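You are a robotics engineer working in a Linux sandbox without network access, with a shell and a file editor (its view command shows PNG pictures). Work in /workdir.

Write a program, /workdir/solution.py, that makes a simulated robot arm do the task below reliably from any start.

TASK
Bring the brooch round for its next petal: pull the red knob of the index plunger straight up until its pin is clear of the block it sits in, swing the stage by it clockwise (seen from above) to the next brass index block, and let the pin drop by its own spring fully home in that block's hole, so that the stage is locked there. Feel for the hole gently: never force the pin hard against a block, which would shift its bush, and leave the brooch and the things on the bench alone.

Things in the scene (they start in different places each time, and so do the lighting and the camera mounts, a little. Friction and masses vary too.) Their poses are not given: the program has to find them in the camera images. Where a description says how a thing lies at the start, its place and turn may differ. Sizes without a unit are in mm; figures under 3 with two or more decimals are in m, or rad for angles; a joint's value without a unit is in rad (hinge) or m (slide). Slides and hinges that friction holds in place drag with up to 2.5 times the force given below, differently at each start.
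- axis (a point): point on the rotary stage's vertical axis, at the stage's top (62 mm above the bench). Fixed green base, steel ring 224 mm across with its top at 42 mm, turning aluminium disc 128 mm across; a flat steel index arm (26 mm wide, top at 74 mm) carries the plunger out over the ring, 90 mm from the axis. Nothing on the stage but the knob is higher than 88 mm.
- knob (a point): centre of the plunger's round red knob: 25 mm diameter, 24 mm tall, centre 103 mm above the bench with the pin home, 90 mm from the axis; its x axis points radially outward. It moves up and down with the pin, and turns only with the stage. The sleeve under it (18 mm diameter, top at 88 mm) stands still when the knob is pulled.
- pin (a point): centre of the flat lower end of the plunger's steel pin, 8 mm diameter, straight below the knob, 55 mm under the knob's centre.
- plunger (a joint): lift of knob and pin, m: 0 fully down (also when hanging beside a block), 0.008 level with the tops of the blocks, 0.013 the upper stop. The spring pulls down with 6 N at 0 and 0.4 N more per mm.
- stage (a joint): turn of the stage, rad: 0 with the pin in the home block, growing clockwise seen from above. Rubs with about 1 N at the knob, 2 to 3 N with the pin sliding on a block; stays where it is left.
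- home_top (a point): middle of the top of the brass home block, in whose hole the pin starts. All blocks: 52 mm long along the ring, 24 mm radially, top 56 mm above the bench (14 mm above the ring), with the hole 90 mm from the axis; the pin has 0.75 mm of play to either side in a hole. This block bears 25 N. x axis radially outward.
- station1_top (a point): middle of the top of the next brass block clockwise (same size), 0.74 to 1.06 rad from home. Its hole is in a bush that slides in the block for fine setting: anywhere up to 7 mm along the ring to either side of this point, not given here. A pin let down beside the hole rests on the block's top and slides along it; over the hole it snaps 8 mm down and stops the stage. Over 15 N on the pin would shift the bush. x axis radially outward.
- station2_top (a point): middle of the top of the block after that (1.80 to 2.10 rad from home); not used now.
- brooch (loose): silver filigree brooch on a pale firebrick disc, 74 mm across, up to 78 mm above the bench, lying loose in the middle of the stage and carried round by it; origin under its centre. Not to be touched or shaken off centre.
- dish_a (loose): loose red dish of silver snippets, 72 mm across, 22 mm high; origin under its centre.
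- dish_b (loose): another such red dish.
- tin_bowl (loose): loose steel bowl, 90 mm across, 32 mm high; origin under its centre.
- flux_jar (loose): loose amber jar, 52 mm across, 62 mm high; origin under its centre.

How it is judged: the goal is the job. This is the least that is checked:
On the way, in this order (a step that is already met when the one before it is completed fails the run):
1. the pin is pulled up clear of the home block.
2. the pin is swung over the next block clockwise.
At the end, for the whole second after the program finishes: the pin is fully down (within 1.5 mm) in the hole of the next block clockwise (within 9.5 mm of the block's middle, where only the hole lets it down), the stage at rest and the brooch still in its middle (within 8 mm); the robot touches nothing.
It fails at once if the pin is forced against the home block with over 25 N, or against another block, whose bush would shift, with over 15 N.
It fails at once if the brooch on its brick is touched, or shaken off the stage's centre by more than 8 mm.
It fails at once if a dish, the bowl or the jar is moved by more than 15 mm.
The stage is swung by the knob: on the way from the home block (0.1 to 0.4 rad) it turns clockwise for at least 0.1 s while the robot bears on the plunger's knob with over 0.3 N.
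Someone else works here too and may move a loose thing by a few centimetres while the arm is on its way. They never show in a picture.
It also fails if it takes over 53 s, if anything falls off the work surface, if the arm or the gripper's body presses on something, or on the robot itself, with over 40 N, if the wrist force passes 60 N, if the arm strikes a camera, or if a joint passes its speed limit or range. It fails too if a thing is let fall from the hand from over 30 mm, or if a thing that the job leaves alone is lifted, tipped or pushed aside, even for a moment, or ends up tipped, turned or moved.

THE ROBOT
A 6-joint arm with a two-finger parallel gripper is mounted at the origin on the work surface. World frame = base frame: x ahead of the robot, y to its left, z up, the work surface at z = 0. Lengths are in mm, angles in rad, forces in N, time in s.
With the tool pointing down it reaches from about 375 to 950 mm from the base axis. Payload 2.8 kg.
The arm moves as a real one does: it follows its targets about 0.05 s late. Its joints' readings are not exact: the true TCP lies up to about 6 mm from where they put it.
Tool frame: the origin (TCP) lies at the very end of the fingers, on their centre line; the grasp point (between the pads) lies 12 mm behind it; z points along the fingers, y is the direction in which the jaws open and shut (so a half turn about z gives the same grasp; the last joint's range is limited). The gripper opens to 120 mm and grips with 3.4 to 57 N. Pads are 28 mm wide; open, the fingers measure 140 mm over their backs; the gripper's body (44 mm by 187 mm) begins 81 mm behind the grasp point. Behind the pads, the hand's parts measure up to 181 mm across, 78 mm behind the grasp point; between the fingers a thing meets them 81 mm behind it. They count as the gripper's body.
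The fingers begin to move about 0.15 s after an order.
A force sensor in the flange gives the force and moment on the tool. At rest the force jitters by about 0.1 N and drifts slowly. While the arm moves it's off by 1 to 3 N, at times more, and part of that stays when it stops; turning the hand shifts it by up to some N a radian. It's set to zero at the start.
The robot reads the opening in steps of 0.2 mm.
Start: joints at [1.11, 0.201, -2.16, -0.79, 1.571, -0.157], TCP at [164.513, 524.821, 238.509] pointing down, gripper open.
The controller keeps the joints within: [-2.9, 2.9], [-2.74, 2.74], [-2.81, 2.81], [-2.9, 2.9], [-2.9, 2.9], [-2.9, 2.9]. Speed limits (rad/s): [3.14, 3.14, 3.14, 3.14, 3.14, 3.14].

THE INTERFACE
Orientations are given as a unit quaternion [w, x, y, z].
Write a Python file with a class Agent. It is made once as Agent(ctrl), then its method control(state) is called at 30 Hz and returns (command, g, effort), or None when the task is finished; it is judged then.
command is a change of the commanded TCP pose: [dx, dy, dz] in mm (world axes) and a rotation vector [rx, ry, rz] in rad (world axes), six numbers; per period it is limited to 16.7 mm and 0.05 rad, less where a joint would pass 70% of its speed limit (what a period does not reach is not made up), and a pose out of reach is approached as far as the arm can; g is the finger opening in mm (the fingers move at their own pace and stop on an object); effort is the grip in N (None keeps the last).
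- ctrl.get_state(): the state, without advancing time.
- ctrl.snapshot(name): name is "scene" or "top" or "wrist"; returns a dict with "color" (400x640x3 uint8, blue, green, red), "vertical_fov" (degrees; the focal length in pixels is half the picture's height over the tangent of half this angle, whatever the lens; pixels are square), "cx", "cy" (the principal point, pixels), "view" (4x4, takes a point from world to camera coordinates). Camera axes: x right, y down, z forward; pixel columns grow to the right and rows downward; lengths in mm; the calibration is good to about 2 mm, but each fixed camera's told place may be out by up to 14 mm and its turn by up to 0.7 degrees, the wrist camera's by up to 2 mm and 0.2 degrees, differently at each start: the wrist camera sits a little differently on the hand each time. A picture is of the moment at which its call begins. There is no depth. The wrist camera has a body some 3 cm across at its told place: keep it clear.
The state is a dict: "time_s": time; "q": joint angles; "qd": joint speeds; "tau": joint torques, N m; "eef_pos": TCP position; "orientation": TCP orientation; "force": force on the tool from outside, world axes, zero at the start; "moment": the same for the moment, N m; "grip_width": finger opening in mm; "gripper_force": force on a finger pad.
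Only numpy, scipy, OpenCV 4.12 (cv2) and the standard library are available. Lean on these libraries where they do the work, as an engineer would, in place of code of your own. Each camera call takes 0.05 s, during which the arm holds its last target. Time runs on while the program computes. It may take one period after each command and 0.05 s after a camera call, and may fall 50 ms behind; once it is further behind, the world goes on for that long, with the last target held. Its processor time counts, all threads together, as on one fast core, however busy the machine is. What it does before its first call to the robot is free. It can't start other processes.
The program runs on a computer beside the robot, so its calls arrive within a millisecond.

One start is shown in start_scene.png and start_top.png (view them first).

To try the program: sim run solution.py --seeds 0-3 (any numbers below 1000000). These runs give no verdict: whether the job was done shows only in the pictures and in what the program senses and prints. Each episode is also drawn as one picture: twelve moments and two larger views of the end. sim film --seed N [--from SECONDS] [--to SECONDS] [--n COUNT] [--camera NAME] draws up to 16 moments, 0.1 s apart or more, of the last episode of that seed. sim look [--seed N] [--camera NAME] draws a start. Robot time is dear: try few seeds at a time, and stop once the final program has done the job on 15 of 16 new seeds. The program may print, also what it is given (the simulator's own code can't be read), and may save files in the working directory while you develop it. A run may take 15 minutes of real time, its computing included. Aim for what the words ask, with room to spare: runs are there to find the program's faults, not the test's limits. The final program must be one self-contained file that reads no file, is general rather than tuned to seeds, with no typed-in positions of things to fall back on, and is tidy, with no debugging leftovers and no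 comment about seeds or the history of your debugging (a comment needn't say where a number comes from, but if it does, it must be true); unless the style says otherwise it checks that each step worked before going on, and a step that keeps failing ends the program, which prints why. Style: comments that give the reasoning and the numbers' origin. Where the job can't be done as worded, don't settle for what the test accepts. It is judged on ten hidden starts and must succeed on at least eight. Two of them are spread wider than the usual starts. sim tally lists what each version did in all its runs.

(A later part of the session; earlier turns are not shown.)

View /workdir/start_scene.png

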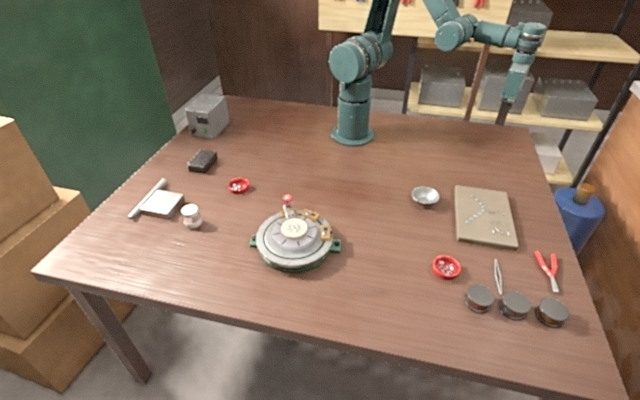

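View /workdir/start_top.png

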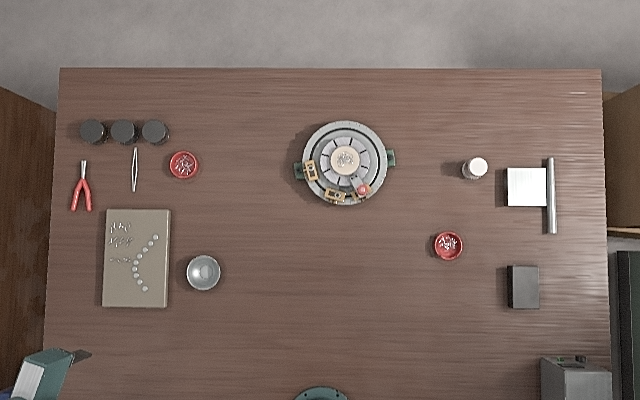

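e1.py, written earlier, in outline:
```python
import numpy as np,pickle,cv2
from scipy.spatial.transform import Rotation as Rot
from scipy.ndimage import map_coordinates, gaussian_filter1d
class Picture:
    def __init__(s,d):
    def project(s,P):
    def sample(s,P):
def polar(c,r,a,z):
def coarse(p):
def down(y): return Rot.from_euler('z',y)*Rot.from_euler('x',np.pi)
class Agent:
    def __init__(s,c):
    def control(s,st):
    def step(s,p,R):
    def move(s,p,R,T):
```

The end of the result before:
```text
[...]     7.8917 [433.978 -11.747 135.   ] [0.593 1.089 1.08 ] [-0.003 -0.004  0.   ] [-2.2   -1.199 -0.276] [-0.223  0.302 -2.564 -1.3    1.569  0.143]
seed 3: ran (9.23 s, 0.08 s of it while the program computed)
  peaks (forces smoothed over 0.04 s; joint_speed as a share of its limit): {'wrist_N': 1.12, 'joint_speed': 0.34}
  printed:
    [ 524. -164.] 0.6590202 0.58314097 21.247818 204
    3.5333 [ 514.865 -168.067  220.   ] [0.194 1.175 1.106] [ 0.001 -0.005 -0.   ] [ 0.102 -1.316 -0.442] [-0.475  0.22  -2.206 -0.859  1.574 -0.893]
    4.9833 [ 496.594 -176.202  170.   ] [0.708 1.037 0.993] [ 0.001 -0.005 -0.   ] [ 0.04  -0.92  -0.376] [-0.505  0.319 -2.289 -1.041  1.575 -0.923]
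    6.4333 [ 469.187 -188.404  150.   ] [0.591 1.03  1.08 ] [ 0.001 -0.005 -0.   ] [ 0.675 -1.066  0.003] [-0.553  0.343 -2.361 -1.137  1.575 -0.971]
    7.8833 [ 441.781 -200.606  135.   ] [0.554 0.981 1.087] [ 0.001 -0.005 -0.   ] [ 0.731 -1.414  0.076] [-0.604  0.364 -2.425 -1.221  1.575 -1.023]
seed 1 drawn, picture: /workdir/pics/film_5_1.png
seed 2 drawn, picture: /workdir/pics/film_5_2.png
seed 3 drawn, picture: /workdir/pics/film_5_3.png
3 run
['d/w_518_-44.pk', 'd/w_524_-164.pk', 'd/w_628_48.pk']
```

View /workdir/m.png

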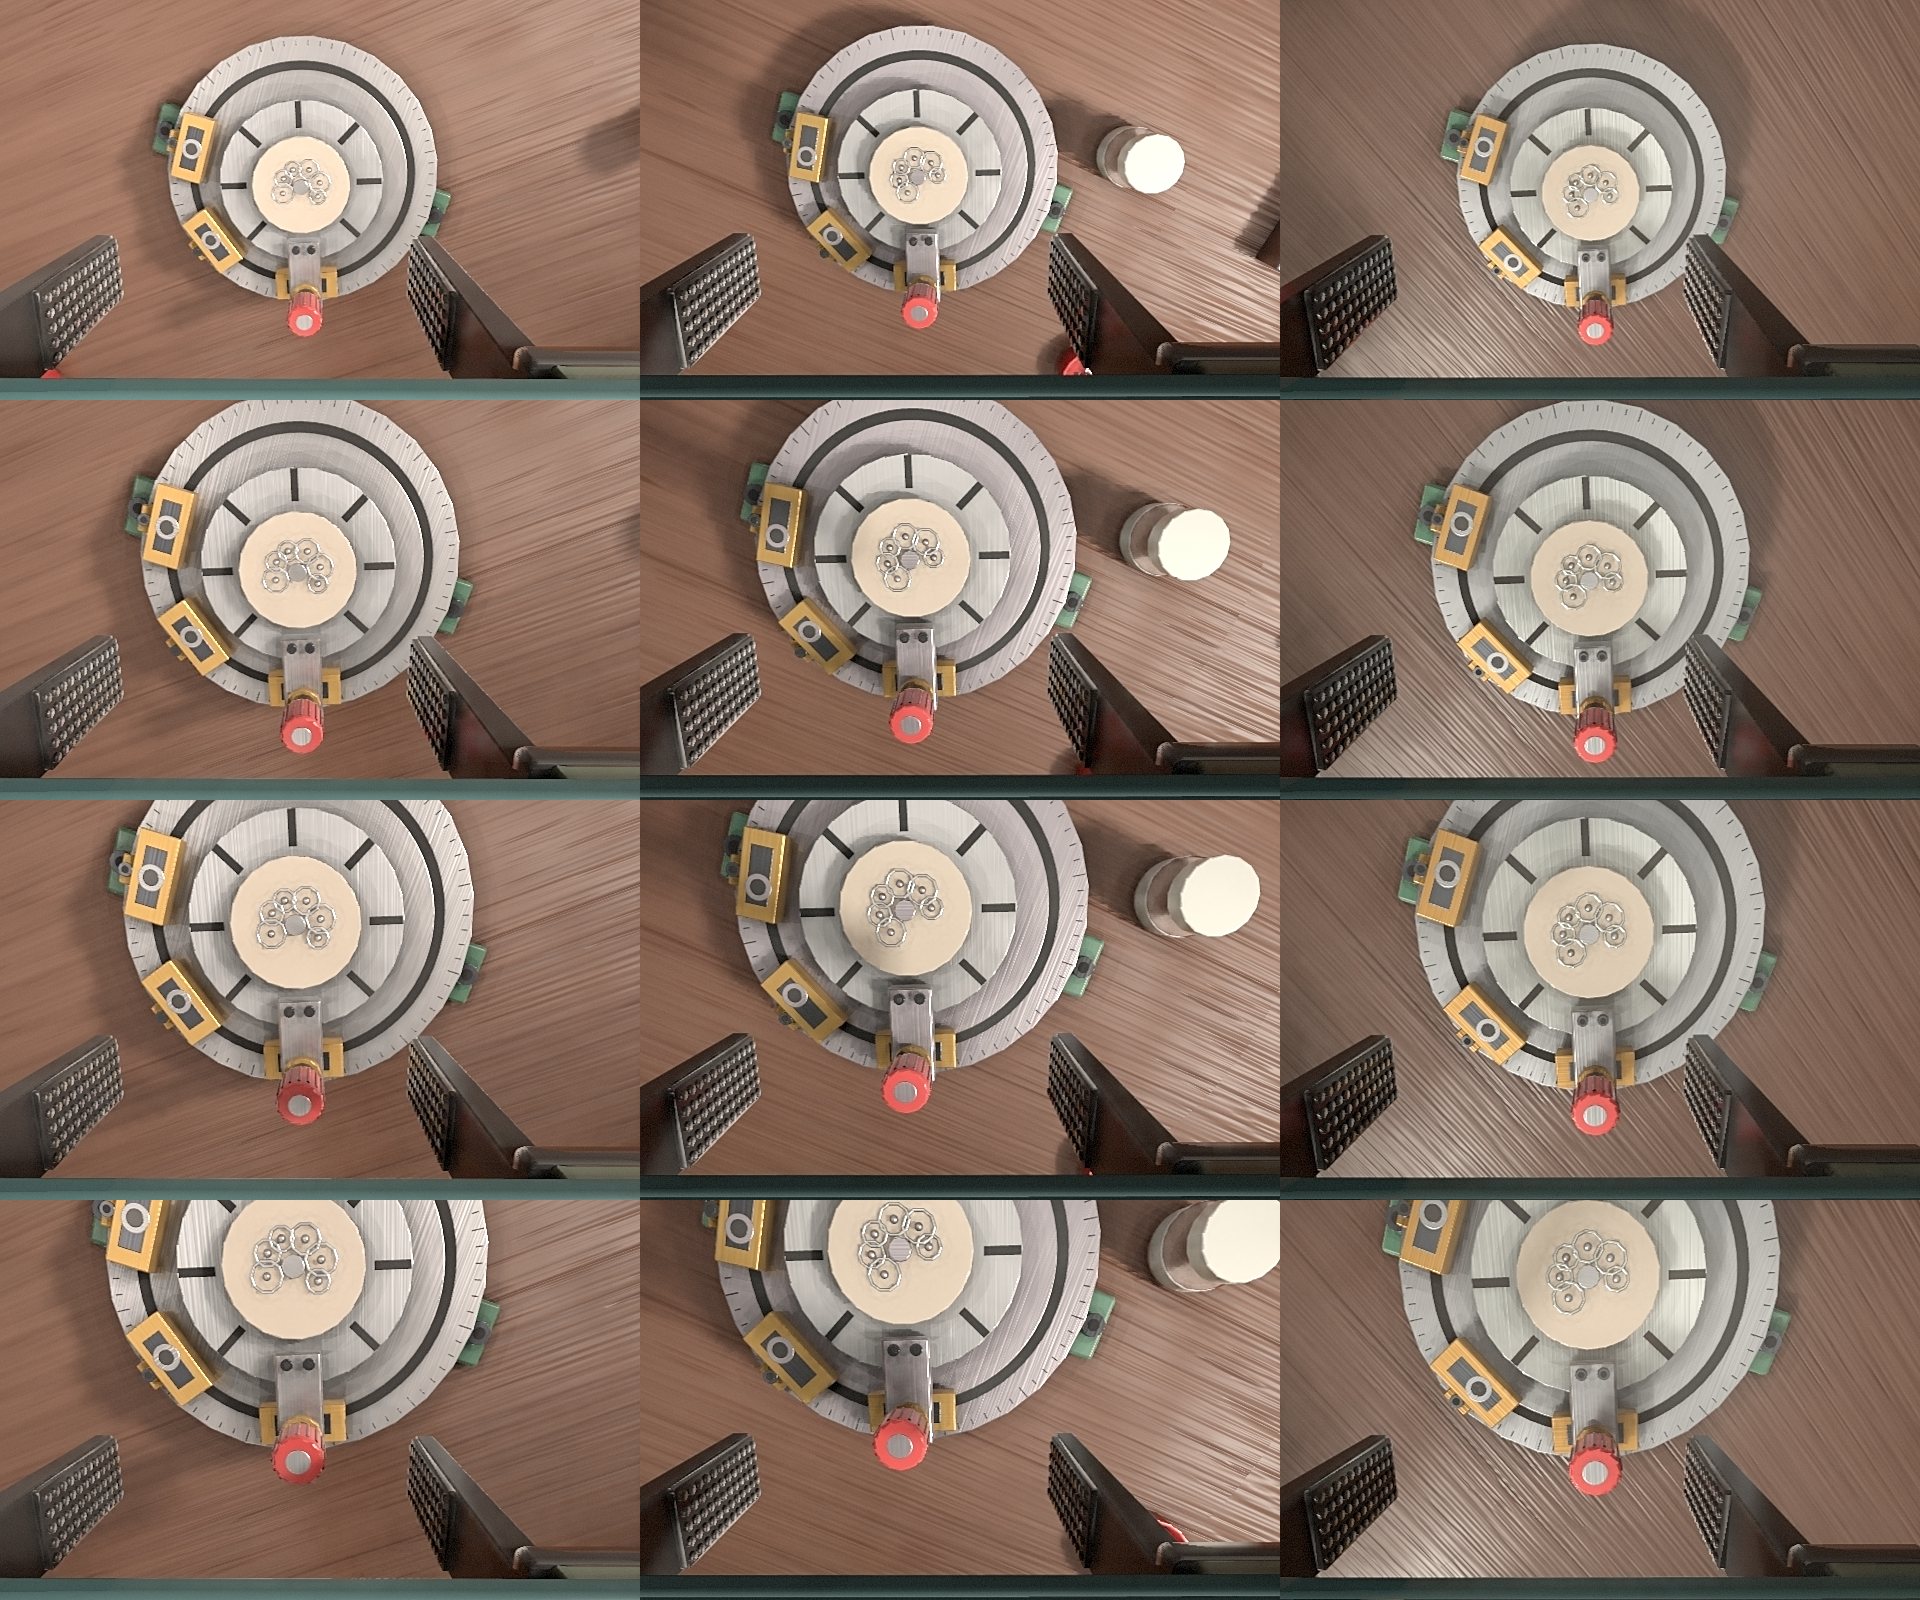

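```bash
cd /workdir; cat > t1.py <<'E'
from e1 import *
import glob
from scipy.optimize import least_squares
def back(p,uv,z):
    T=np.linalg.inv(p.view);d=np.c_[(uv-p.c)/p.f,np.ones(len(uv))]@T[:3,:3].T;return T[:3,3]+d*((z-T[2,3])/d[:,2:])
def circ(P,x0):
    r=least_squares(lambda x:np.hypot(*(P[:,:2]-x[:2]).T)-x[2],x0,loss='cauchy',f_scale=.4);return r.x,np.mean(abs(r.fun)<.8),np.median(abs(r.fun))
ims=[]
for f in sorted(glob.glob('d/w_*')):
    c0,a0,D=pickle.load(open(f,'rb'));print(f);row=[]
    for st,d in D[1:]:
        p=Picture(d);c=c0;a=np.radians(np.arange(0,360,2.));eye=np.linalg.inv(p.view)[:3,3]
        for w in(22,7):
            r=np.arange(90-w,90+w,.25);L=p.sample(polar(c,r,a,42))[...,0];ok=L.min(1)>0
            s=gaussian_filter1d(L,10,axis=1,order=2,mode='nearest');k=s.argmax(1);P=(c+r[k,None]*np.c_[np.cos(a),np.sin(a)])[ok]
            x,fr,md=circ(P,np.r_[c,90]);c=x[:2]
        r=np.arange(106,118,.25);L=p.sample(polar(c,r,a,42));ok=L[...,0].min(1)>0
        k=gaussian_filter1d(L[...,0],3,axis=1,order=1).argmin(1);x2=circ((c+r[k,None]*np.c_[np.cos(a),np.sin(a)])[ok],np.r_[c,112])
        kn=c+90*np.array([np.cos(a0),np.sin(a0)]);g=np.arange(-30,30,.2);X,Y=np.meshgrid(g,g)
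        K=p.sample(np.stack([kn[0]+X,kn[1]+Y,115+0*X],-1));m=(K[...,1]<18).astype(np.uint8)
        n,l,S,C=cv2.connectedComponentsWithStats(m);o=[(kn-30+C[i]*.2,np.sqrt(S[i,4]/np.pi)*.2) for i in range(1,n) if 1500<S[i,4]<5000]
        print(x,round(fr,2),round(md,2),'dz',round((eye[2]-42)*(1-90/x[2]),2),'|',x2[0],round((eye[2]-42)*(1-112/x2[0][2]),2),'|',o,[np.linalg.norm(q[0]-c) for q in o])
        b=c+90*np.array([np.cos(a0-.9),np.sin(a0-.9)]);B=p.sample(np.stack([b[0]+X*1.5,b[1]+Y*1.5,56+0*X],-1))
        row.append(np.vstack([cv2.cvtColor(Z,cv2.COLOR_Lab2BGR)*255 for Z in(K,B)]))
    ims.append(np.hstack(row))
cv2.imwrite('m.png',np.vstack(ims))
E
python3 t1.py
```

View /workdir/m.png

```text
d/w_518_-44.pk
[508.531 -51.48   90.952] 0.73 0.18 dz 3.59 | [508.673 -51.826 112.246] 0.75 | [(array([422.072, -21.368]), np.float64(5.432650609689627))] [np.float64(91.55308240185141)]
[508.867 -51.142  91.129] 0.72 0.14 dz 3.63 | [508.969 -51.494 112.415] 1.08 | [(array([422.134, -20.826]), np.float64(5.66217023202512))] [np.float64(91.87870630701103)]
[509.292 -51.073  91.246] 0.64 0.23 dz 3.73 | [509.383 -51.502 112.471] 1.15 | [(array([422.68 , -20.573]), np.float64(5.932313293857625))] [np.float64(91.82526202934065)]
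[509.877 -51.093  91.307] 0.62 0.19 dz 3.7 | [509.695 -51.43  112.452] 1.04 | [(array([422.858, -20.717]), np.float64(5.801010357459324))] [np.float64(92.16812448877909)]
d/w_524_-164.pk
[ 522.823 -157.343   91.362] 0.72 0.17 dz 5.12 | [ 523.097 -157.643  112.624] 1.9 | [(array([ 440.001, -196.594]), np.float64(5.270871547108813))] [np.float64(91.65218424244206)]
[ 523.179 -157.019   91.497] 0.71 0.22 dz 4.8 | [ 523.422 -157.272  112.745] 1.94 | [(array([ 440.012, -196.191]), np.float64(5.493248329560877))] [np.float64(91.93004342513201)]
[ 523.56  -156.59    91.558] 0.62 0.26 dz 4.65 | [ 523.793 -157.003  112.693] 1.68 | [(array([ 440.513, -195.738]), np.float64(5.584051974199751))] [np.float64(91.81202780699118)]
[ 524.122 -156.267   91.472] 0.57 0.27 dz 4.16 | [ 524.213 -156.652  112.717] 1.64 | [(array([ 441.144, -195.253]), np.float64(5.650915658719203))] [np.float64(91.68054382929405)]
d/w_628_48.pk
[635.736  27.595  91.375] 0.72 0.13 dz 5.16 | [635.757  27.599 112.78 ] 2.37 | [(array([581.499, -46.749]), np.float64(5.666665802588045))] [np.float64(92.02574455525989)]
[635.883  28.113  91.579] 0.72 0.15 dz 5.05 | [635.916  28.01  112.901] 2.34 | [(array([581.554, -46.511]), np.float64(5.7823239657377705))] [np.float64(92.30650257636981)]
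[659.408  52.291  93.462] 0.17 3.69 dz 10.12 | [656.31   48.835 111.663] -0.82 | [(array([581.863, -44.873]), np.float64(5.235727972130338))] [np.float64(124.31449417182692)]
[636.224  29.164  91.611] 0.64 0.2 dz 4.54 | [636.218  29.088 112.852] 1.95 | [(array([582.256, -45.209]), np.float64(5.916194307556982))] [np.float64(91.89072819729482)]
[ WARN:0@0.819] global loadsave.cpp:1063 imwrite_ Unsupported depth image for selected encoder is fallbacked to CV_8U.
```

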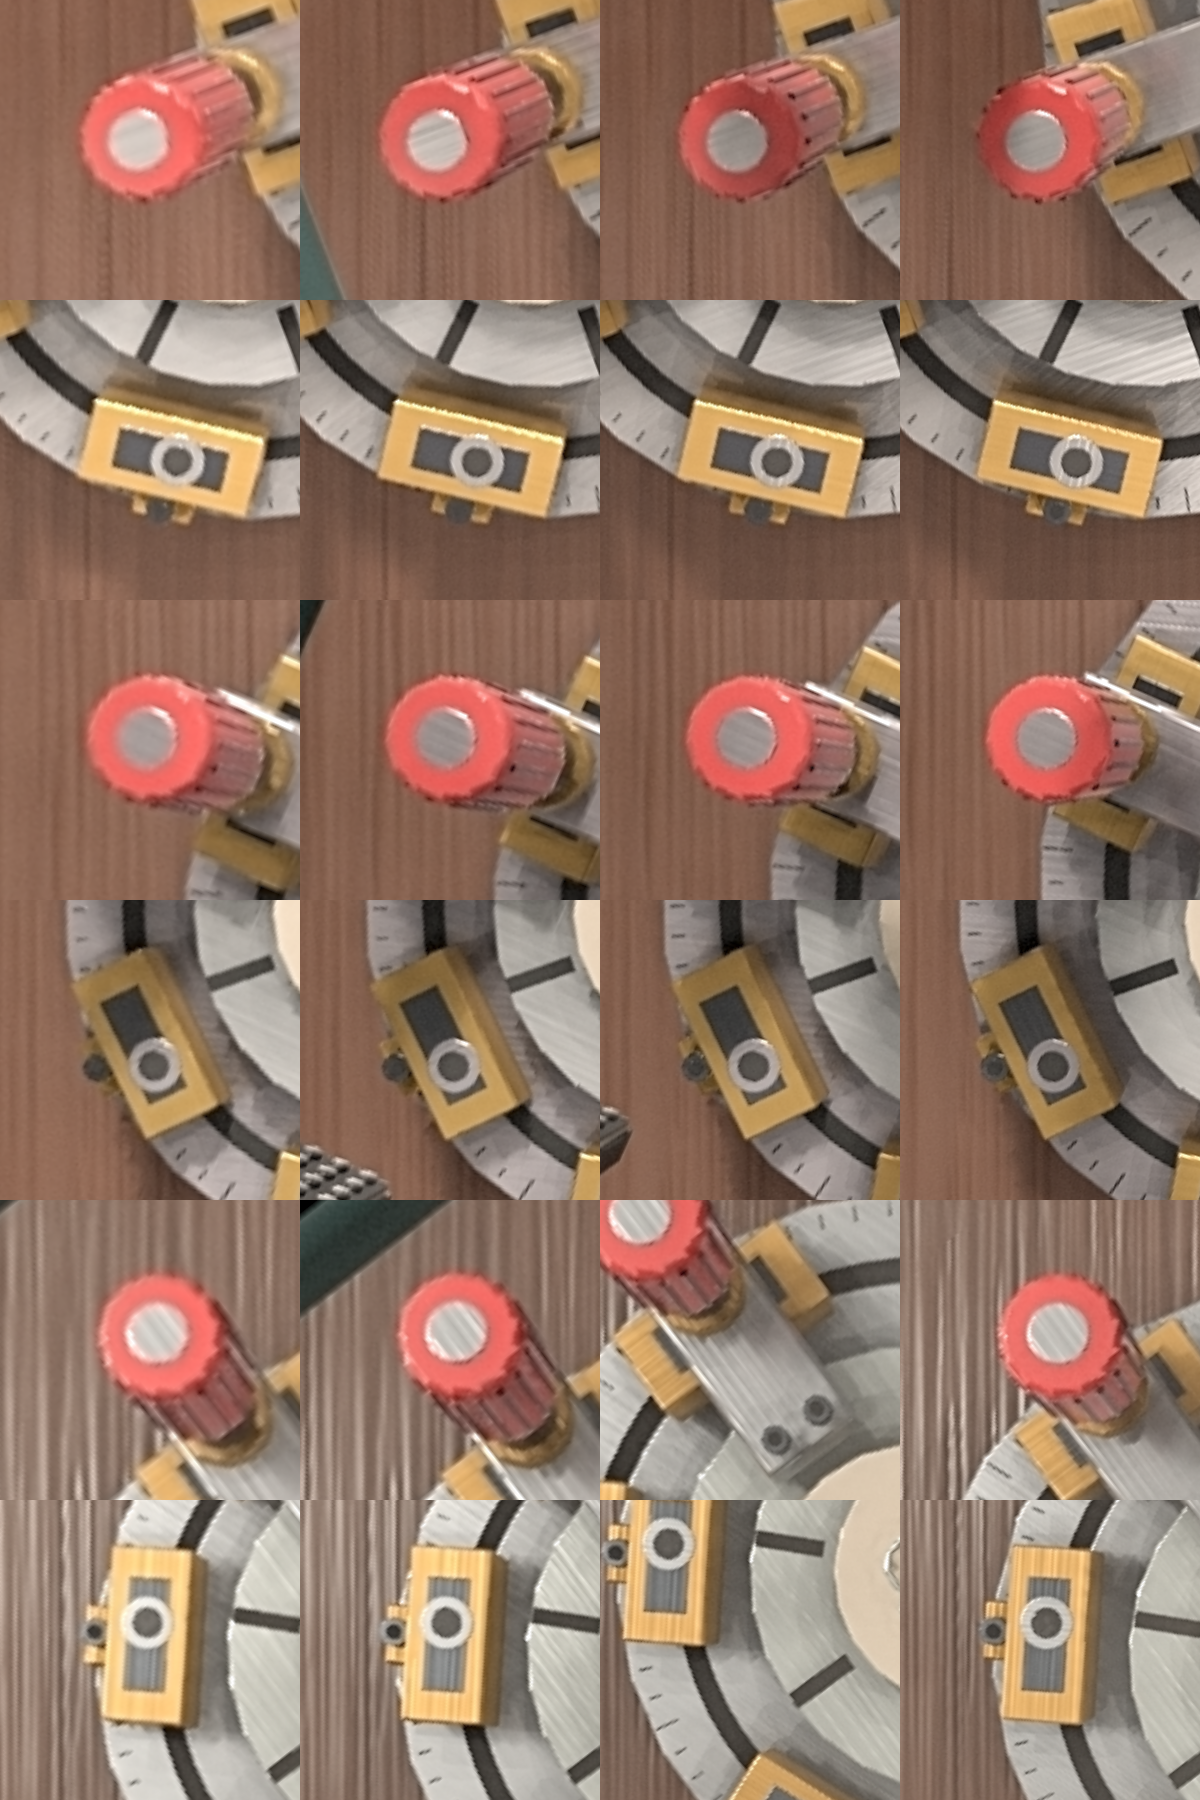

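```bash
cd /workdir; cat > solution.py <<'E'
"""Index the rotary stage to its next block by the spring plunger's knob.

The top camera finds the stage and the wrist camera measures it. The hand grips
the knob with the jaws along the ring, pulls it up, swings it over the near end
of the next block and sets the pin down there. It then lets go and nudges the
knob on with one finger, so that only the spring presses the pin on the block
and drops it into the hole. The stop is felt; the camera confirms the drop.

Units: mm, rad, N, s. Bearings about the stage's axis are counter-clockwise from
world x, so the clockwise swing lowers the bearing.
"""
from collections import deque

import cv2
import numpy as np
from scipy import ndimage
from scipy.optimize import brentq, least_squares
from scipy.spatial.transform import Rotation

# From the task's description.
RATE = 30
PIN_RADIUS = 90.0           # axis to pin; the ring's dark track lies under it
RING_RADIUS = 112.0
RING_TOP = 42.0
BLOCK_TOP = 56.0
BLOCK_LENGTH = 52.0
KNOB_TOP = 115.0
KNOB_DIAMETER = 25.0
HOLE_DEPTH = 8.0            # lift at which the pin is level with a block's top
HOLE_RANGE = 7.0            # the hole is this far at most from a block's middle

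LIFT = 11.0                 # 3 mm over the blocks, 2 mm under the upper stop
GRIP_HEIGHT = 93.0          # pads cover most of the knob (91 to 115), over all else (88)
HOVER_HEIGHT = 135.0        # fingertips 20 mm over the knob
SURVEY_HEIGHT = 180.0       # from here, with the TCP this far from the axis,
SURVEY_RADIUS = 35.0        # the wrist camera has the ring and the knob in view
OPEN_WIDTH = 60.0           # 17 mm of room on each side of the knob
LIGHT_GRIP = 5.0            # harmless to the pin even if one finger lands first
FIRM_GRIP = 30.0            # holds the spring's 11 N down to a friction of 0.2
SLACK = 2.0                 # gap at each pad that leaves the knob free to drop
SEARCH = HOLE_RANGE + 4.0   # half the stretch felt over, with room for errors
FEEL_SPEED = 2.0            # mm/s: only 0.2 mm of overrun in 0.1 s of reaction
PUSH_LIMIT = 10.0           # over the worst drag (2.5 x 3 N), under the bush's 15 N
YIELD = 0.015               # mm per N and period by which the hand gives way
TRIES = 3


class StepFailed(Exception):
    """A step did not work; the message says why."""


def radial(bearing):
    return np.array([np.cos(bearing), np.sin(bearing), 0.0])


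def clockwise(bearing):
    return np.array([np.sin(bearing), -np.cos(bearing), 0.0])


def bearing_of(vector):
    return np.arctan2(vector[1], vector[0])


def hand_turn(bearing):
    """Fingers down, jaws along the ring, camera (tool +x) on the axis's side."""
    return Rotation.from_euler("xz", [np.pi, bearing + np.pi])


def eased(seconds):
    """Shares of a move, one per period, starting and ending at rest."""
    count = max(2, round(seconds * RATE))
    return (1 - np.cos(np.pi * np.arange(1, count + 1) / count)) / 2


def flat_grid(xs, ys, z):
    x, y = np.meshgrid(xs, ys, indexing="ij")
    return np.dstack([x, y, np.full_like(x, z)])


def polar_grid(centre, radii, bearings, z):
    r, a = np.meshgrid(radii, bearings)
    return np.dstack([centre[0] + r * np.cos(a), centre[1] + r * np.sin(a), np.full_like(r, z)])


class Picture:
    """A snapshot in Lab colour (lightness, redness, yellowness) with its geometry."""

    def __init__(self, shot):
        self.lab = cv2.cvtColor(shot["color"].astype(np.float32) / 255, cv2.COLOR_BGR2Lab)
        self.view = np.asarray(shot["view"])
        self.eye = np.linalg.inv(self.view)[:3, 3]
        self.focal = len(self.lab) / 2 / np.tan(np.radians(shot["vertical_fov"]) / 2)
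        self.principal = np.array([shot["cx"], shot["cy"]])

    def sample(self, grid):
        """Colours at a grid of world points; zero outside the picture."""
        local = grid @ self.view[:3, :3].T + self.view[:3, 3]
        pixels = local[..., :2] / local[..., 2:] * self.focal + self.principal
        return cv2.remap(self.lab, pixels.astype(np.float32), None, cv2.INTER_LINEAR)


def find_stage(picture, around, reach):
    """Rough axis and knob bearing, looked for within `reach` of `around`.

    The stage is a disc less red than the bench with a thin dark circle on it.
    The knob is the reddest spot on its circle, which rules out other red things.
    """
    cell, half = 2.0, 65
    span = np.arange(-reach - half * cell, reach + half * cell, cell)
    grid = flat_grid(around[0] + span, around[1] + span, RING_TOP)
    lab = picture.sample(grid)
    r = np.hypot(*np.mgrid[-half:half + 1, -half:half + 1]) * cell
    thin_dark = cv2.morphologyEx(lab[..., 0], cv2.MORPH_BLACKHAT, np.ones((7, 7)))
    track = np.exp(-0.5 * ((r - PIN_RADIUS) / 3) ** 2).astype(np.float32)
    disc = (r < RING_RADIUS).astype(np.float32)
    score = (cv2.matchTemplate(thin_dark, track, cv2.TM_CCOEFF_NORMED)
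             + cv2.matchTemplate(-lab[..., 1], disc, cv2.TM_CCOEFF_NORMED))
    score[lab[half:-half, half:-half, 0] == 0] = 0
    row, column = np.unravel_index(score.argmax(), score.shape)
    if score[row, column] < 0.7:    # the stage scores about 1.2
        raise StepFailed("the stage is not to be seen")
    centre = grid[row + half, column + half, :2]

    bearings = np.radians(np.arange(360.0))
    band = polar_grid(centre, PIN_RADIUS + np.arange(-8.0, 9.0), bearings, KNOB_TOP)
    redness = ndimage.gaussian_filter1d(picture.sample(band)[..., 1].mean(1), 3, mode="wrap")
    return centre, bearings[redness.argmax()]


def fit_track(picture, centre):
    """The axis's foot on the bench, from a circle fitted to the ring's dark track.

    The circle's apparent size gives the bench's height as the arm reckons it,
    which its inexact joint readings put some millimetres from zero.
    """
    grid = polar_grid(centre, PIN_RADIUS + np.arange(-9, 9, 0.25),
                      np.radians(np.arange(0.0, 360.0, 2.0)), RING_TOP)
    light = picture.sample(grid)[..., 0]
    valley = ndimage.gaussian_filter1d(light, 10, axis=1, order=2, mode="nearest").argmax(1)
    points = grid[np.arange(len(grid)), valley, :2][light.min(1) > 0]
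    # The robust loss ignores the stretches that blocks and fingers hide.
    fit = least_squares(lambda c: np.linalg.norm(points - c[:2], axis=1) - c[2],
                        [*centre, PIN_RADIUS], loss="cauchy", f_scale=0.5)
    if np.sum(np.abs(fit.fun) < 1) < 0.4 * len(grid) or abs(fit.x[2] - PIN_RADIUS) > 4:
        raise StepFailed("no circle fits the ring's track")
    middle = picture.eye + (np.r_[fit.x[:2], RING_TOP] - picture.eye) * PIN_RADIUS / fit.x[2]
    return middle - [0, 0, RING_TOP]


def find_cap(picture, guess):
    """The steel cap amid the knob's red top, as seen in the level plane of `guess`."""
    cell = 0.2
    span = np.arange(-25, 25, cell)
    grid = flat_grid(guess[0] + span, guess[1] + span, guess[2])
    redness = cv2.GaussianBlur(picture.sample(grid)[..., 1], (0, 0), 2)
    # The knob fills a fifth of the window, so this is half way from grey to its red.
    grey = redness < np.percentile(redness, 92) / 2
    islands, count = ndimage.label(ndimage.binary_fill_holes(~grey) & grey)
    for label in range(1, count + 1):
        points = grid[islands == label]
        if 4.5 < cell * np.sqrt(len(points) / np.pi) < 7.5:     # its radius is about 6 mm
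            return points.mean(0)
    raise StepFailed("the knob is not to be seen")


def find_next_block(picture, foot, home):
    """Bearing of the middle of the yellow stretch 0.74 to 1.06 rad clockwise of home."""
    step = 0.002
    bearings = home - np.arange(0.36, 1.44, step)
    band = polar_grid(foot, PIN_RADIUS + np.arange(-10, 10.1, 0.5), bearings, foot[2] + BLOCK_TOP)
    # A high percentile across the block picks the brass beside the bush's dark slot.
    yellow = np.percentile(picture.sample(band)[..., 2], 85, axis=1)
    steel, brass = np.percentile(yellow, [15, 75])
    runs, count = ndimage.label(ndimage.median_filter(yellow, 15) > steel + 0.4 * (brass - steel))
    for label in range(1, count + 1):
        run = bearings[runs == label]
        if abs(len(run) * step * PIN_RADIUS - BLOCK_LENGTH) < 8:
            return run.mean()
    raise StepFailed("the next brass block is not to be seen")


class Agent:
    """Each step of the job is a generator that yields one command per period."""

    def __init__(self, ctrl):
        self.ctrl = ctrl
        self.state = ctrl.get_state()
        self.adopt_pose()
        self.opening, self.effort = 120.0, LIGHT_GRIP
        self.readings = deque([np.zeros(3)], maxlen=6)
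        self.bias = np.zeros(3)
        self.foot = None    # where the stage's axis meets the bench
        self.bearing = self.radius = self.height = None     # the TCP's target about it
        self.job = self.run()

    def control(self, state):
        self.state = state
        self.readings.append(np.asarray(state["force"]))
        return next(self.job, None)

    # Sensing

    def force(self, periods=2):
        """Mean force on the hand since the last tare: (outward, clockwise, up)."""
        force = np.mean(list(self.readings)[-periods:], axis=0) - self.bias
        return np.array([force @ radial(self.bearing), force @ clockwise(self.bearing), force[2]])

    def tare(self):
        """Zero the force, which shifts with every move; the hand must touch nothing."""
        yield from self.wait(0.4)
        self.bias = np.mean(self.readings, axis=0)

    def look(self, camera, measure):
        """Apply `measure` to a fresh picture, and to further ones if it fails."""
        for tries_left in reversed(range(TRIES)):
            try:
                return measure(Picture(self.ctrl.snapshot(camera)))
            except StepFailed:
                if not tries_left:
                    raise
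            yield from self.wait(0.2)

    def knob_level(self, picture):
        """Height of the knob's top: where the line of sight is 90 mm from the axis.

        The camera looks outward at some 25 degrees, so a millimetre of height is
        over a pixel. Only differences are used, in which calibration errors cancel.
        """
        cap = find_cap(picture, self.place(self.bearing, PIN_RADIUS, KNOB_TOP + LIFT / 2))
        sight = cap - picture.eye
        eye = picture.eye - self.foot
        share = brentq(lambda s: np.hypot(*(eye + s * sight)[:2]) - PIN_RADIUS, 0, 3)
        return (eye + share * sight)[2]

    # Moving

    def adopt_pose(self):
        """Take the resting arm's pose as the commanded one, which is not told."""
        self.position = np.array(self.state["eef_pos"], float)
        self.turn = Rotation.from_quat(np.roll(self.state["orientation"], -1))

    def command(self, position, turn):
        change = np.r_[position - self.position, (turn * self.turn.inv()).as_rotvec()]
        self.position, self.turn = position, turn
        return change, self.opening, self.effort

    def place(self, bearing, radius, height):
        return self.foot + radius * radial(bearing) + [0, 0, height]

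    def follow(self):
        """Command the present bearing, radius and height; the hand turns with the stage."""
        return self.command(self.place(self.bearing, self.radius, self.height),
                            hand_turn(self.bearing))

    def give_way(self):
        """As follow, yielding sideways so that the pin is not pressed against its hole."""
        outward, along, _ = self.force()
        self.radius += YIELD * outward
        self.bearing -= YIELD * along / PIN_RADIUS
        return self.follow()

    def wait(self, seconds):
        for _ in range(round(seconds * RATE)):
            yield self.command(self.position, self.turn)

    def travel(self, bearing, radius, height):
        """Free move, curving round the robot's base to stay within its reach."""
        self.bearing, self.radius, self.height = bearing, radius, height
        goal, first_turn = self.place(bearing, radius, height), self.turn
        spin = (hand_turn(bearing) * first_turn.inv()).as_rotvec()
        start, end = (np.array([np.hypot(*p[:2]), bearing_of(p), p[2]])
                      for p in (self.position, goal))
        # 300 mm/s and 0.9 rad/s on average keep the joints well under their limits.
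        seconds = 0.6 + max(np.linalg.norm(goal - self.position) / 300, np.linalg.norm(spin) / 0.9)
        for share in eased(seconds):
            reach, heading, z = start + share * (end - start)
            yield self.command(reach * radial(heading) + [0, 0, z],
                               Rotation.from_rotvec(share * spin) * first_turn)
        yield from self.wait(0.5)
        self.adopt_pose()
        if (np.linalg.norm(self.position - goal) > 8
                or (self.turn * hand_turn(bearing).inv()).magnitude() > 0.04):
            raise StepFailed("the arm cannot reach its pose over the stage")

    # The job

    def run(self):
        try:
            home, swing = yield from self.survey()
            yield from self.descend(home)
            yield from self.pull_pin()
            middle = self.bearing - swing
            yield from self.swing_to(middle + SEARCH / PIN_RADIUS)
            yield from self.set_down()
            drop = yield from self.feel_for_hole(middle)
            print(f"Locked in the next block: the pin dropped {drop:.1f} mm.")
        except StepFailed as failure:
            print(f"Stopped: {failure}.")
        yield from self.withdraw()

    def survey(self):
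        """Measure the axis; return the knob's bearing and the turn to the next block."""
        def measure(picture):
            centre, bearing = find_stage(picture, self.foot, 50)
            foot = fit_track(picture, centre)
            arm = find_cap(picture, foot + PIN_RADIUS * radial(bearing) + [0, 0, KNOB_TOP]) - foot
            if abs(np.hypot(*arm[:2]) - PIN_RADIUS) > 3:
                raise StepFailed("the knob and the axis, as seen, are not 90 mm apart")
            home = bearing_of(arm)
            return foot, home, home - find_next_block(picture, foot, home)

        centre, bearing = yield from self.look("top", lambda p: find_stage(p, p.eye, 450))
        self.foot = np.r_[centre, 0.0]
        yield from self.travel(bearing, SURVEY_RADIUS, SURVEY_HEIGHT)
        try:
            self.foot, home, swing = yield from self.look("wrist", measure)
        except StepFailed:
            # Glare on the metal changes with the viewpoint.
            yield from self.travel(bearing - 0.4, SURVEY_RADIUS + 20, SURVEY_HEIGHT + 30)
            self.foot, home, swing = yield from self.look("wrist", measure)
        return home, swing

    def descend(self, home):
        """Bring the open fingers down on either side of the knob."""
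        self.opening = OPEN_WIDTH
        yield from self.travel(home, PIN_RADIUS, HOVER_HEIGHT)
        # The arm's error differs from pose to pose: shift the stage to suit this view.
        expected = self.place(home, PIN_RADIUS, KNOB_TOP)
        seen = yield from self.look("wrist", lambda p: find_cap(p, expected))
        self.foot = self.foot + seen - expected
        yield self.follow()
        yield from self.tare()
        for share in eased(1.4):
            self.height = HOVER_HEIGHT + share * (GRIP_HEIGHT - HOVER_HEIGHT)
            yield self.follow()
            if self.force()[2] > 8:     # well over the sensor's 3 N error in motion
                raise StepFailed("the fingers met something on the way down to the knob")

    def grip(self, effort):
        """Close slowly and lightly while the hand centres itself, then tighten."""
        self.opening, self.effort = KNOB_DIAMETER + 10, LIGHT_GRIP
        yield from self.wait(0.3)
        yield from self.tare()
        for self.opening in np.linspace(self.opening, KNOB_DIAMETER - 8, 2 * RATE):
            yield self.give_way()
        for self.effort in np.linspace(LIGHT_GRIP, effort, RATE):
            yield self.give_way()
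        for _ in range(RATE // 2):
            yield self.give_way()
        if abs(self.state["grip_width"] - KNOB_DIAMETER) > 4:
            raise StepFailed("the fingers did not close on the knob")

    def release(self):
        """Ease the grip, then open just enough to leave the knob free."""
        for self.effort in np.linspace(self.effort, LIGHT_GRIP, RATE // 3):
            yield self.follow()
        self.opening = KNOB_DIAMETER + 2 * SLACK
        yield from self.wait(0.5)

    def pull_pin(self):
        """Pull the knob up and see that it came; if it slipped, grip once more, harder."""
        down = yield from self.look("wrist", self.knob_level)
        for effort in (FIRM_GRIP, 1.6 * FIRM_GRIP):
            yield from self.grip(effort)
            for share in eased(1.5):
                self.height = GRIP_HEIGHT + share * LIFT
                yield self.give_way()
            yield from self.wait(0.3)
            lift = (yield from self.look("wrist", self.knob_level)) - down
            if lift > HOLE_DEPTH + 1:
                return
            yield from self.release()
            for share in eased(0.6):
                self.height = GRIP_HEIGHT + (1 - share) * LIFT
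                yield self.follow()
        raise StepFailed(f"the knob came up only {lift:.1f} mm")

    def swing_to(self, goal):
        """Carry the raised knob along its circle, yielding to any error in the radius."""
        start = self.bearing
        # Under 0.4 rad/s, and eased: far too gentle to shake the brooch.
        for share in eased(1 + abs(goal - start) / 0.25):
            outward, along, _ = self.force()
            if abs(along) > PUSH_LIMIT:
                raise StepFailed("the stage does not swing freely")
            self.radius += YIELD * outward
            self.bearing = start + share * (goal - start)
            yield self.follow()

    def set_down(self):
        """Lower until the block starts to take the spring's load, then let go."""
        yield from self.wait(0.4)
        hanging = self.force(6)[2]
        # The spring alone eases by 1.2 N over the 3 mm; the block takes up to 9.2 N.
        while self.force()[2] < hanging + 4:
            if self.height < GRIP_HEIGHT + HOLE_DEPTH - 3:
                raise StepFailed("the pin did not come to rest on the next block")
            self.height -= FEEL_SPEED / RATE
            yield self.follow()
        yield from self.release()

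    def nudge(self, goal):
        """Push the free knob toward `goal` with one finger; True if it stopped short."""
        sense = np.sign(goal - self.bearing)
        pushes = deque(maxlen=RATE)
        stopped = False
        yield from self.tare()
        while sense * (goal - self.bearing) > 0 and not stopped:
            self.bearing += sense * FEEL_SPEED / RATE / PIN_RADIUS
            yield self.follow()
            push = sense * self.force()[1]
            if push > 1:
                pushes.append(push)
            # Once a second of sliding has shown the drag, 3 N more means a stop.
            limit = np.median(pushes) + 3 if len(pushes) == RATE else PUSH_LIMIT
            stopped = push > min(limit, PUSH_LIMIT)
        # Step back, so that no friction at pad or hole holds the pin part way up.
        pressed = self.bearing
        for share in eased(0.3):
            self.bearing = pressed - sense * share * SLACK / PIN_RADIUS
            yield self.follow()
        yield from self.wait(0.4)
        return stopped

    def feel_for_hole(self, middle):
        """Slide the pin over the block, and back if need be; return its drop."""
        on_block = yield from self.look("wrist", self.knob_level)
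        end = -SEARCH / PIN_RADIUS
        for _ in range(TRIES):
            stopped = yield from self.nudge(middle + end)
            drop = on_block - (yield from self.look("wrist", self.knob_level))
            if drop > HOLE_DEPTH - 1.5:
                return drop
            if not stopped:
                end = -end
        raise StepFailed(f"the pin did not drop home (it sank {drop:.1f} mm)")

    def withdraw(self):
        """Open and rise clear of the knob, if the hand is down at it."""
        if self.height is None or self.height >= HOVER_HEIGHT:
            return
        self.opening = OPEN_WIDTH
        yield from self.wait(0.6)
        low = self.height
        for share in eased(1.2):
            self.height = low + share * (SURVEY_HEIGHT - low)
            yield self.follow()
        yield from self.wait(0.2)
E
cat > tail.py <<'E'

import pickle
_A=Agent
class Agent(_A):
    def __init__(s,c):
        s.log=[];s.shots=[];super().__init__(c)
    def look(s,cam,m):
        def mm(p):
            s.shots.append((cam,dict(p.__dict__)))
            try: r=m(p)
            except StepFailed as e: print('LOOKFAIL',e);raise
            print('%.1f'%s.state['time_s'],cam,np.round(np.hstack(r) if isinstance(r,tuple) else r,2),end=' | ');return r
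        return (yield from super().look(cam,mm))
    def control(s,st):
        r=super().control(st);g=s.job;n=[]
        while g is not None and g.gi_frame: n.append(g.gi_code.co_name);g=g.gi_yieldfrom
        if s.bearing is not None:
            d=st['eef_pos']-s.foot
            s.log.append(('/'.join(n[1:3]),[st['time_s'],*s.force(1),s.radius,s.bearing*90,s.height,np.hypot(*d[:2]),d@clockwise(s.bearing),d[2],st['grip_width'],st['gripper_force']]))
        if r is None:
            f='d/L_%d_%d.pk'%tuple(s.foot[:2]);print(f);pickle.dump((s.log,s.shots),open(f,'wb'))
        return r
E
cat > plot.py <<'E'
import pickle,sys,numpy as np,cv2
rows=[]
for f in sys.argv[1:]:
    L,_=pickle.load(open(f,'rb'));A=np.array([l[1] for l in L]);im=np.full((480,1600,3),255,np.uint8);X=(A[:,0]-5)*1600/(A[-1,0]-5)
    for v in range(-15,16,5): cv2.line(im,(0,240-v*15),(1600,240-v*15),(210,)*3);cv2.putText(im,str(v),(0,240-v*15),0,.4,(0,0,0))
    k=0
    for i in range(1,len(L)):
        if L[i][0]!=L[i-1][0]: k+=1;cv2.line(im,(int(X[i]),0),(int(X[i]),480),(210,)*3);cv2.putText(im,L[i][0]+' %.1f'%A[i,0],(int(X[i]),12+k%4*12),0,.4,(0,0,0))
    for y,c in[(A[:,1],(0,0,255)),(A[:,2],(0,160,0)),(A[:,3],(255,0,0)),(A[:,4]-90,(255,0,255)),(A[:,9]-93,(0,0,0)),(A[:,10]-25,(0,170,255)),(A[:,8]*10,(200,200,0))]:
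        cv2.polylines(im,[np.c_[X,240-y*15].astype(np.int32)],False,c,1,cv2.LINE_AA)
    rows.append(im)
cv2.imwrite('m.png',np.vstack(rows))
E
cat solution.py tail.py > dbg.py; sim run dbg.py --seeds 1-3; python3 plot.py $(ls -t d/L_*|head -3)
```

View /workdir/m.png

```text
seed 1: ran (25.11 s, 0.11 s of it while the program computed)
  peaks (forces smoothed over 0.04 s; joint_speed as a share of its limit): {'wrist_N': 15.95, 'joint_speed': 0.3}
  printed:
    0.0 top [627.2   47.47   4.05] | 3.5 wrist [636.32  28.68   4.98  -2.2    0.88] | 4.9 wrist [583.38 -43.62 119.98] | 6.8 wrist 114.3 | 12.8 wrist 120.3 | 20.3 wrist 122.07 | Stopped: the knob came up only 7.8 mm.
    d/L_636_29.pk
seed 2: ran (32.77 s, 0.12 s of it while the program computed)
  peaks (forces smoothed over 0.04 s; joint_speed as a share of its limit): {'wrist_N': 29.18, 'joint_speed': 0.25}
  printed:
    0.0 top [518.04 -45.01   2.78] | 3.4 wrist [509.29 -51.51   3.65   2.81   1.  ] | 4.8 wrist [423.98 -21.41 118.65] | 6.7 wrist 114.83 | 12.8 wrist 124.01 | 19.7 wrist 125.5 | 29.4 wrist 118.35 | Locked in the next block: the pin dropped 7.1 mm.
    d/L_508_-51.pk
seed 3: ran (36.93 s, 0.12 s of it while the program computed)
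  peaks (forces smoothed over 0.04 s; joint_speed as a share of its limit): {'wrist_N': 13.63, 'joint_speed': 0.25}
  printed:
    0.0 top [ 524.01 -164.03    3.54] | 3.9 wrist [ 523.72 -157.19    5.08   -2.7     0.9 ] | 5.2 wrist [ 443.23 -194.99  120.08] | 7.1 wrist 114.39 | 13.2 wrist 125.36 | 21.4 wrist 122.41 | 33.6 wrist 114.51 | Locked in the next block: the pin dropped 7.9 mm.
    d/L_524_-156.pk
seed 1 drawn, picture: /workdir/pics/film_8_1.png
seed 2 drawn, picture: /workdir/pics/film_8_2.png
seed 3 drawn, picture: /workdir/pics/film_8_3.png
3 run
```

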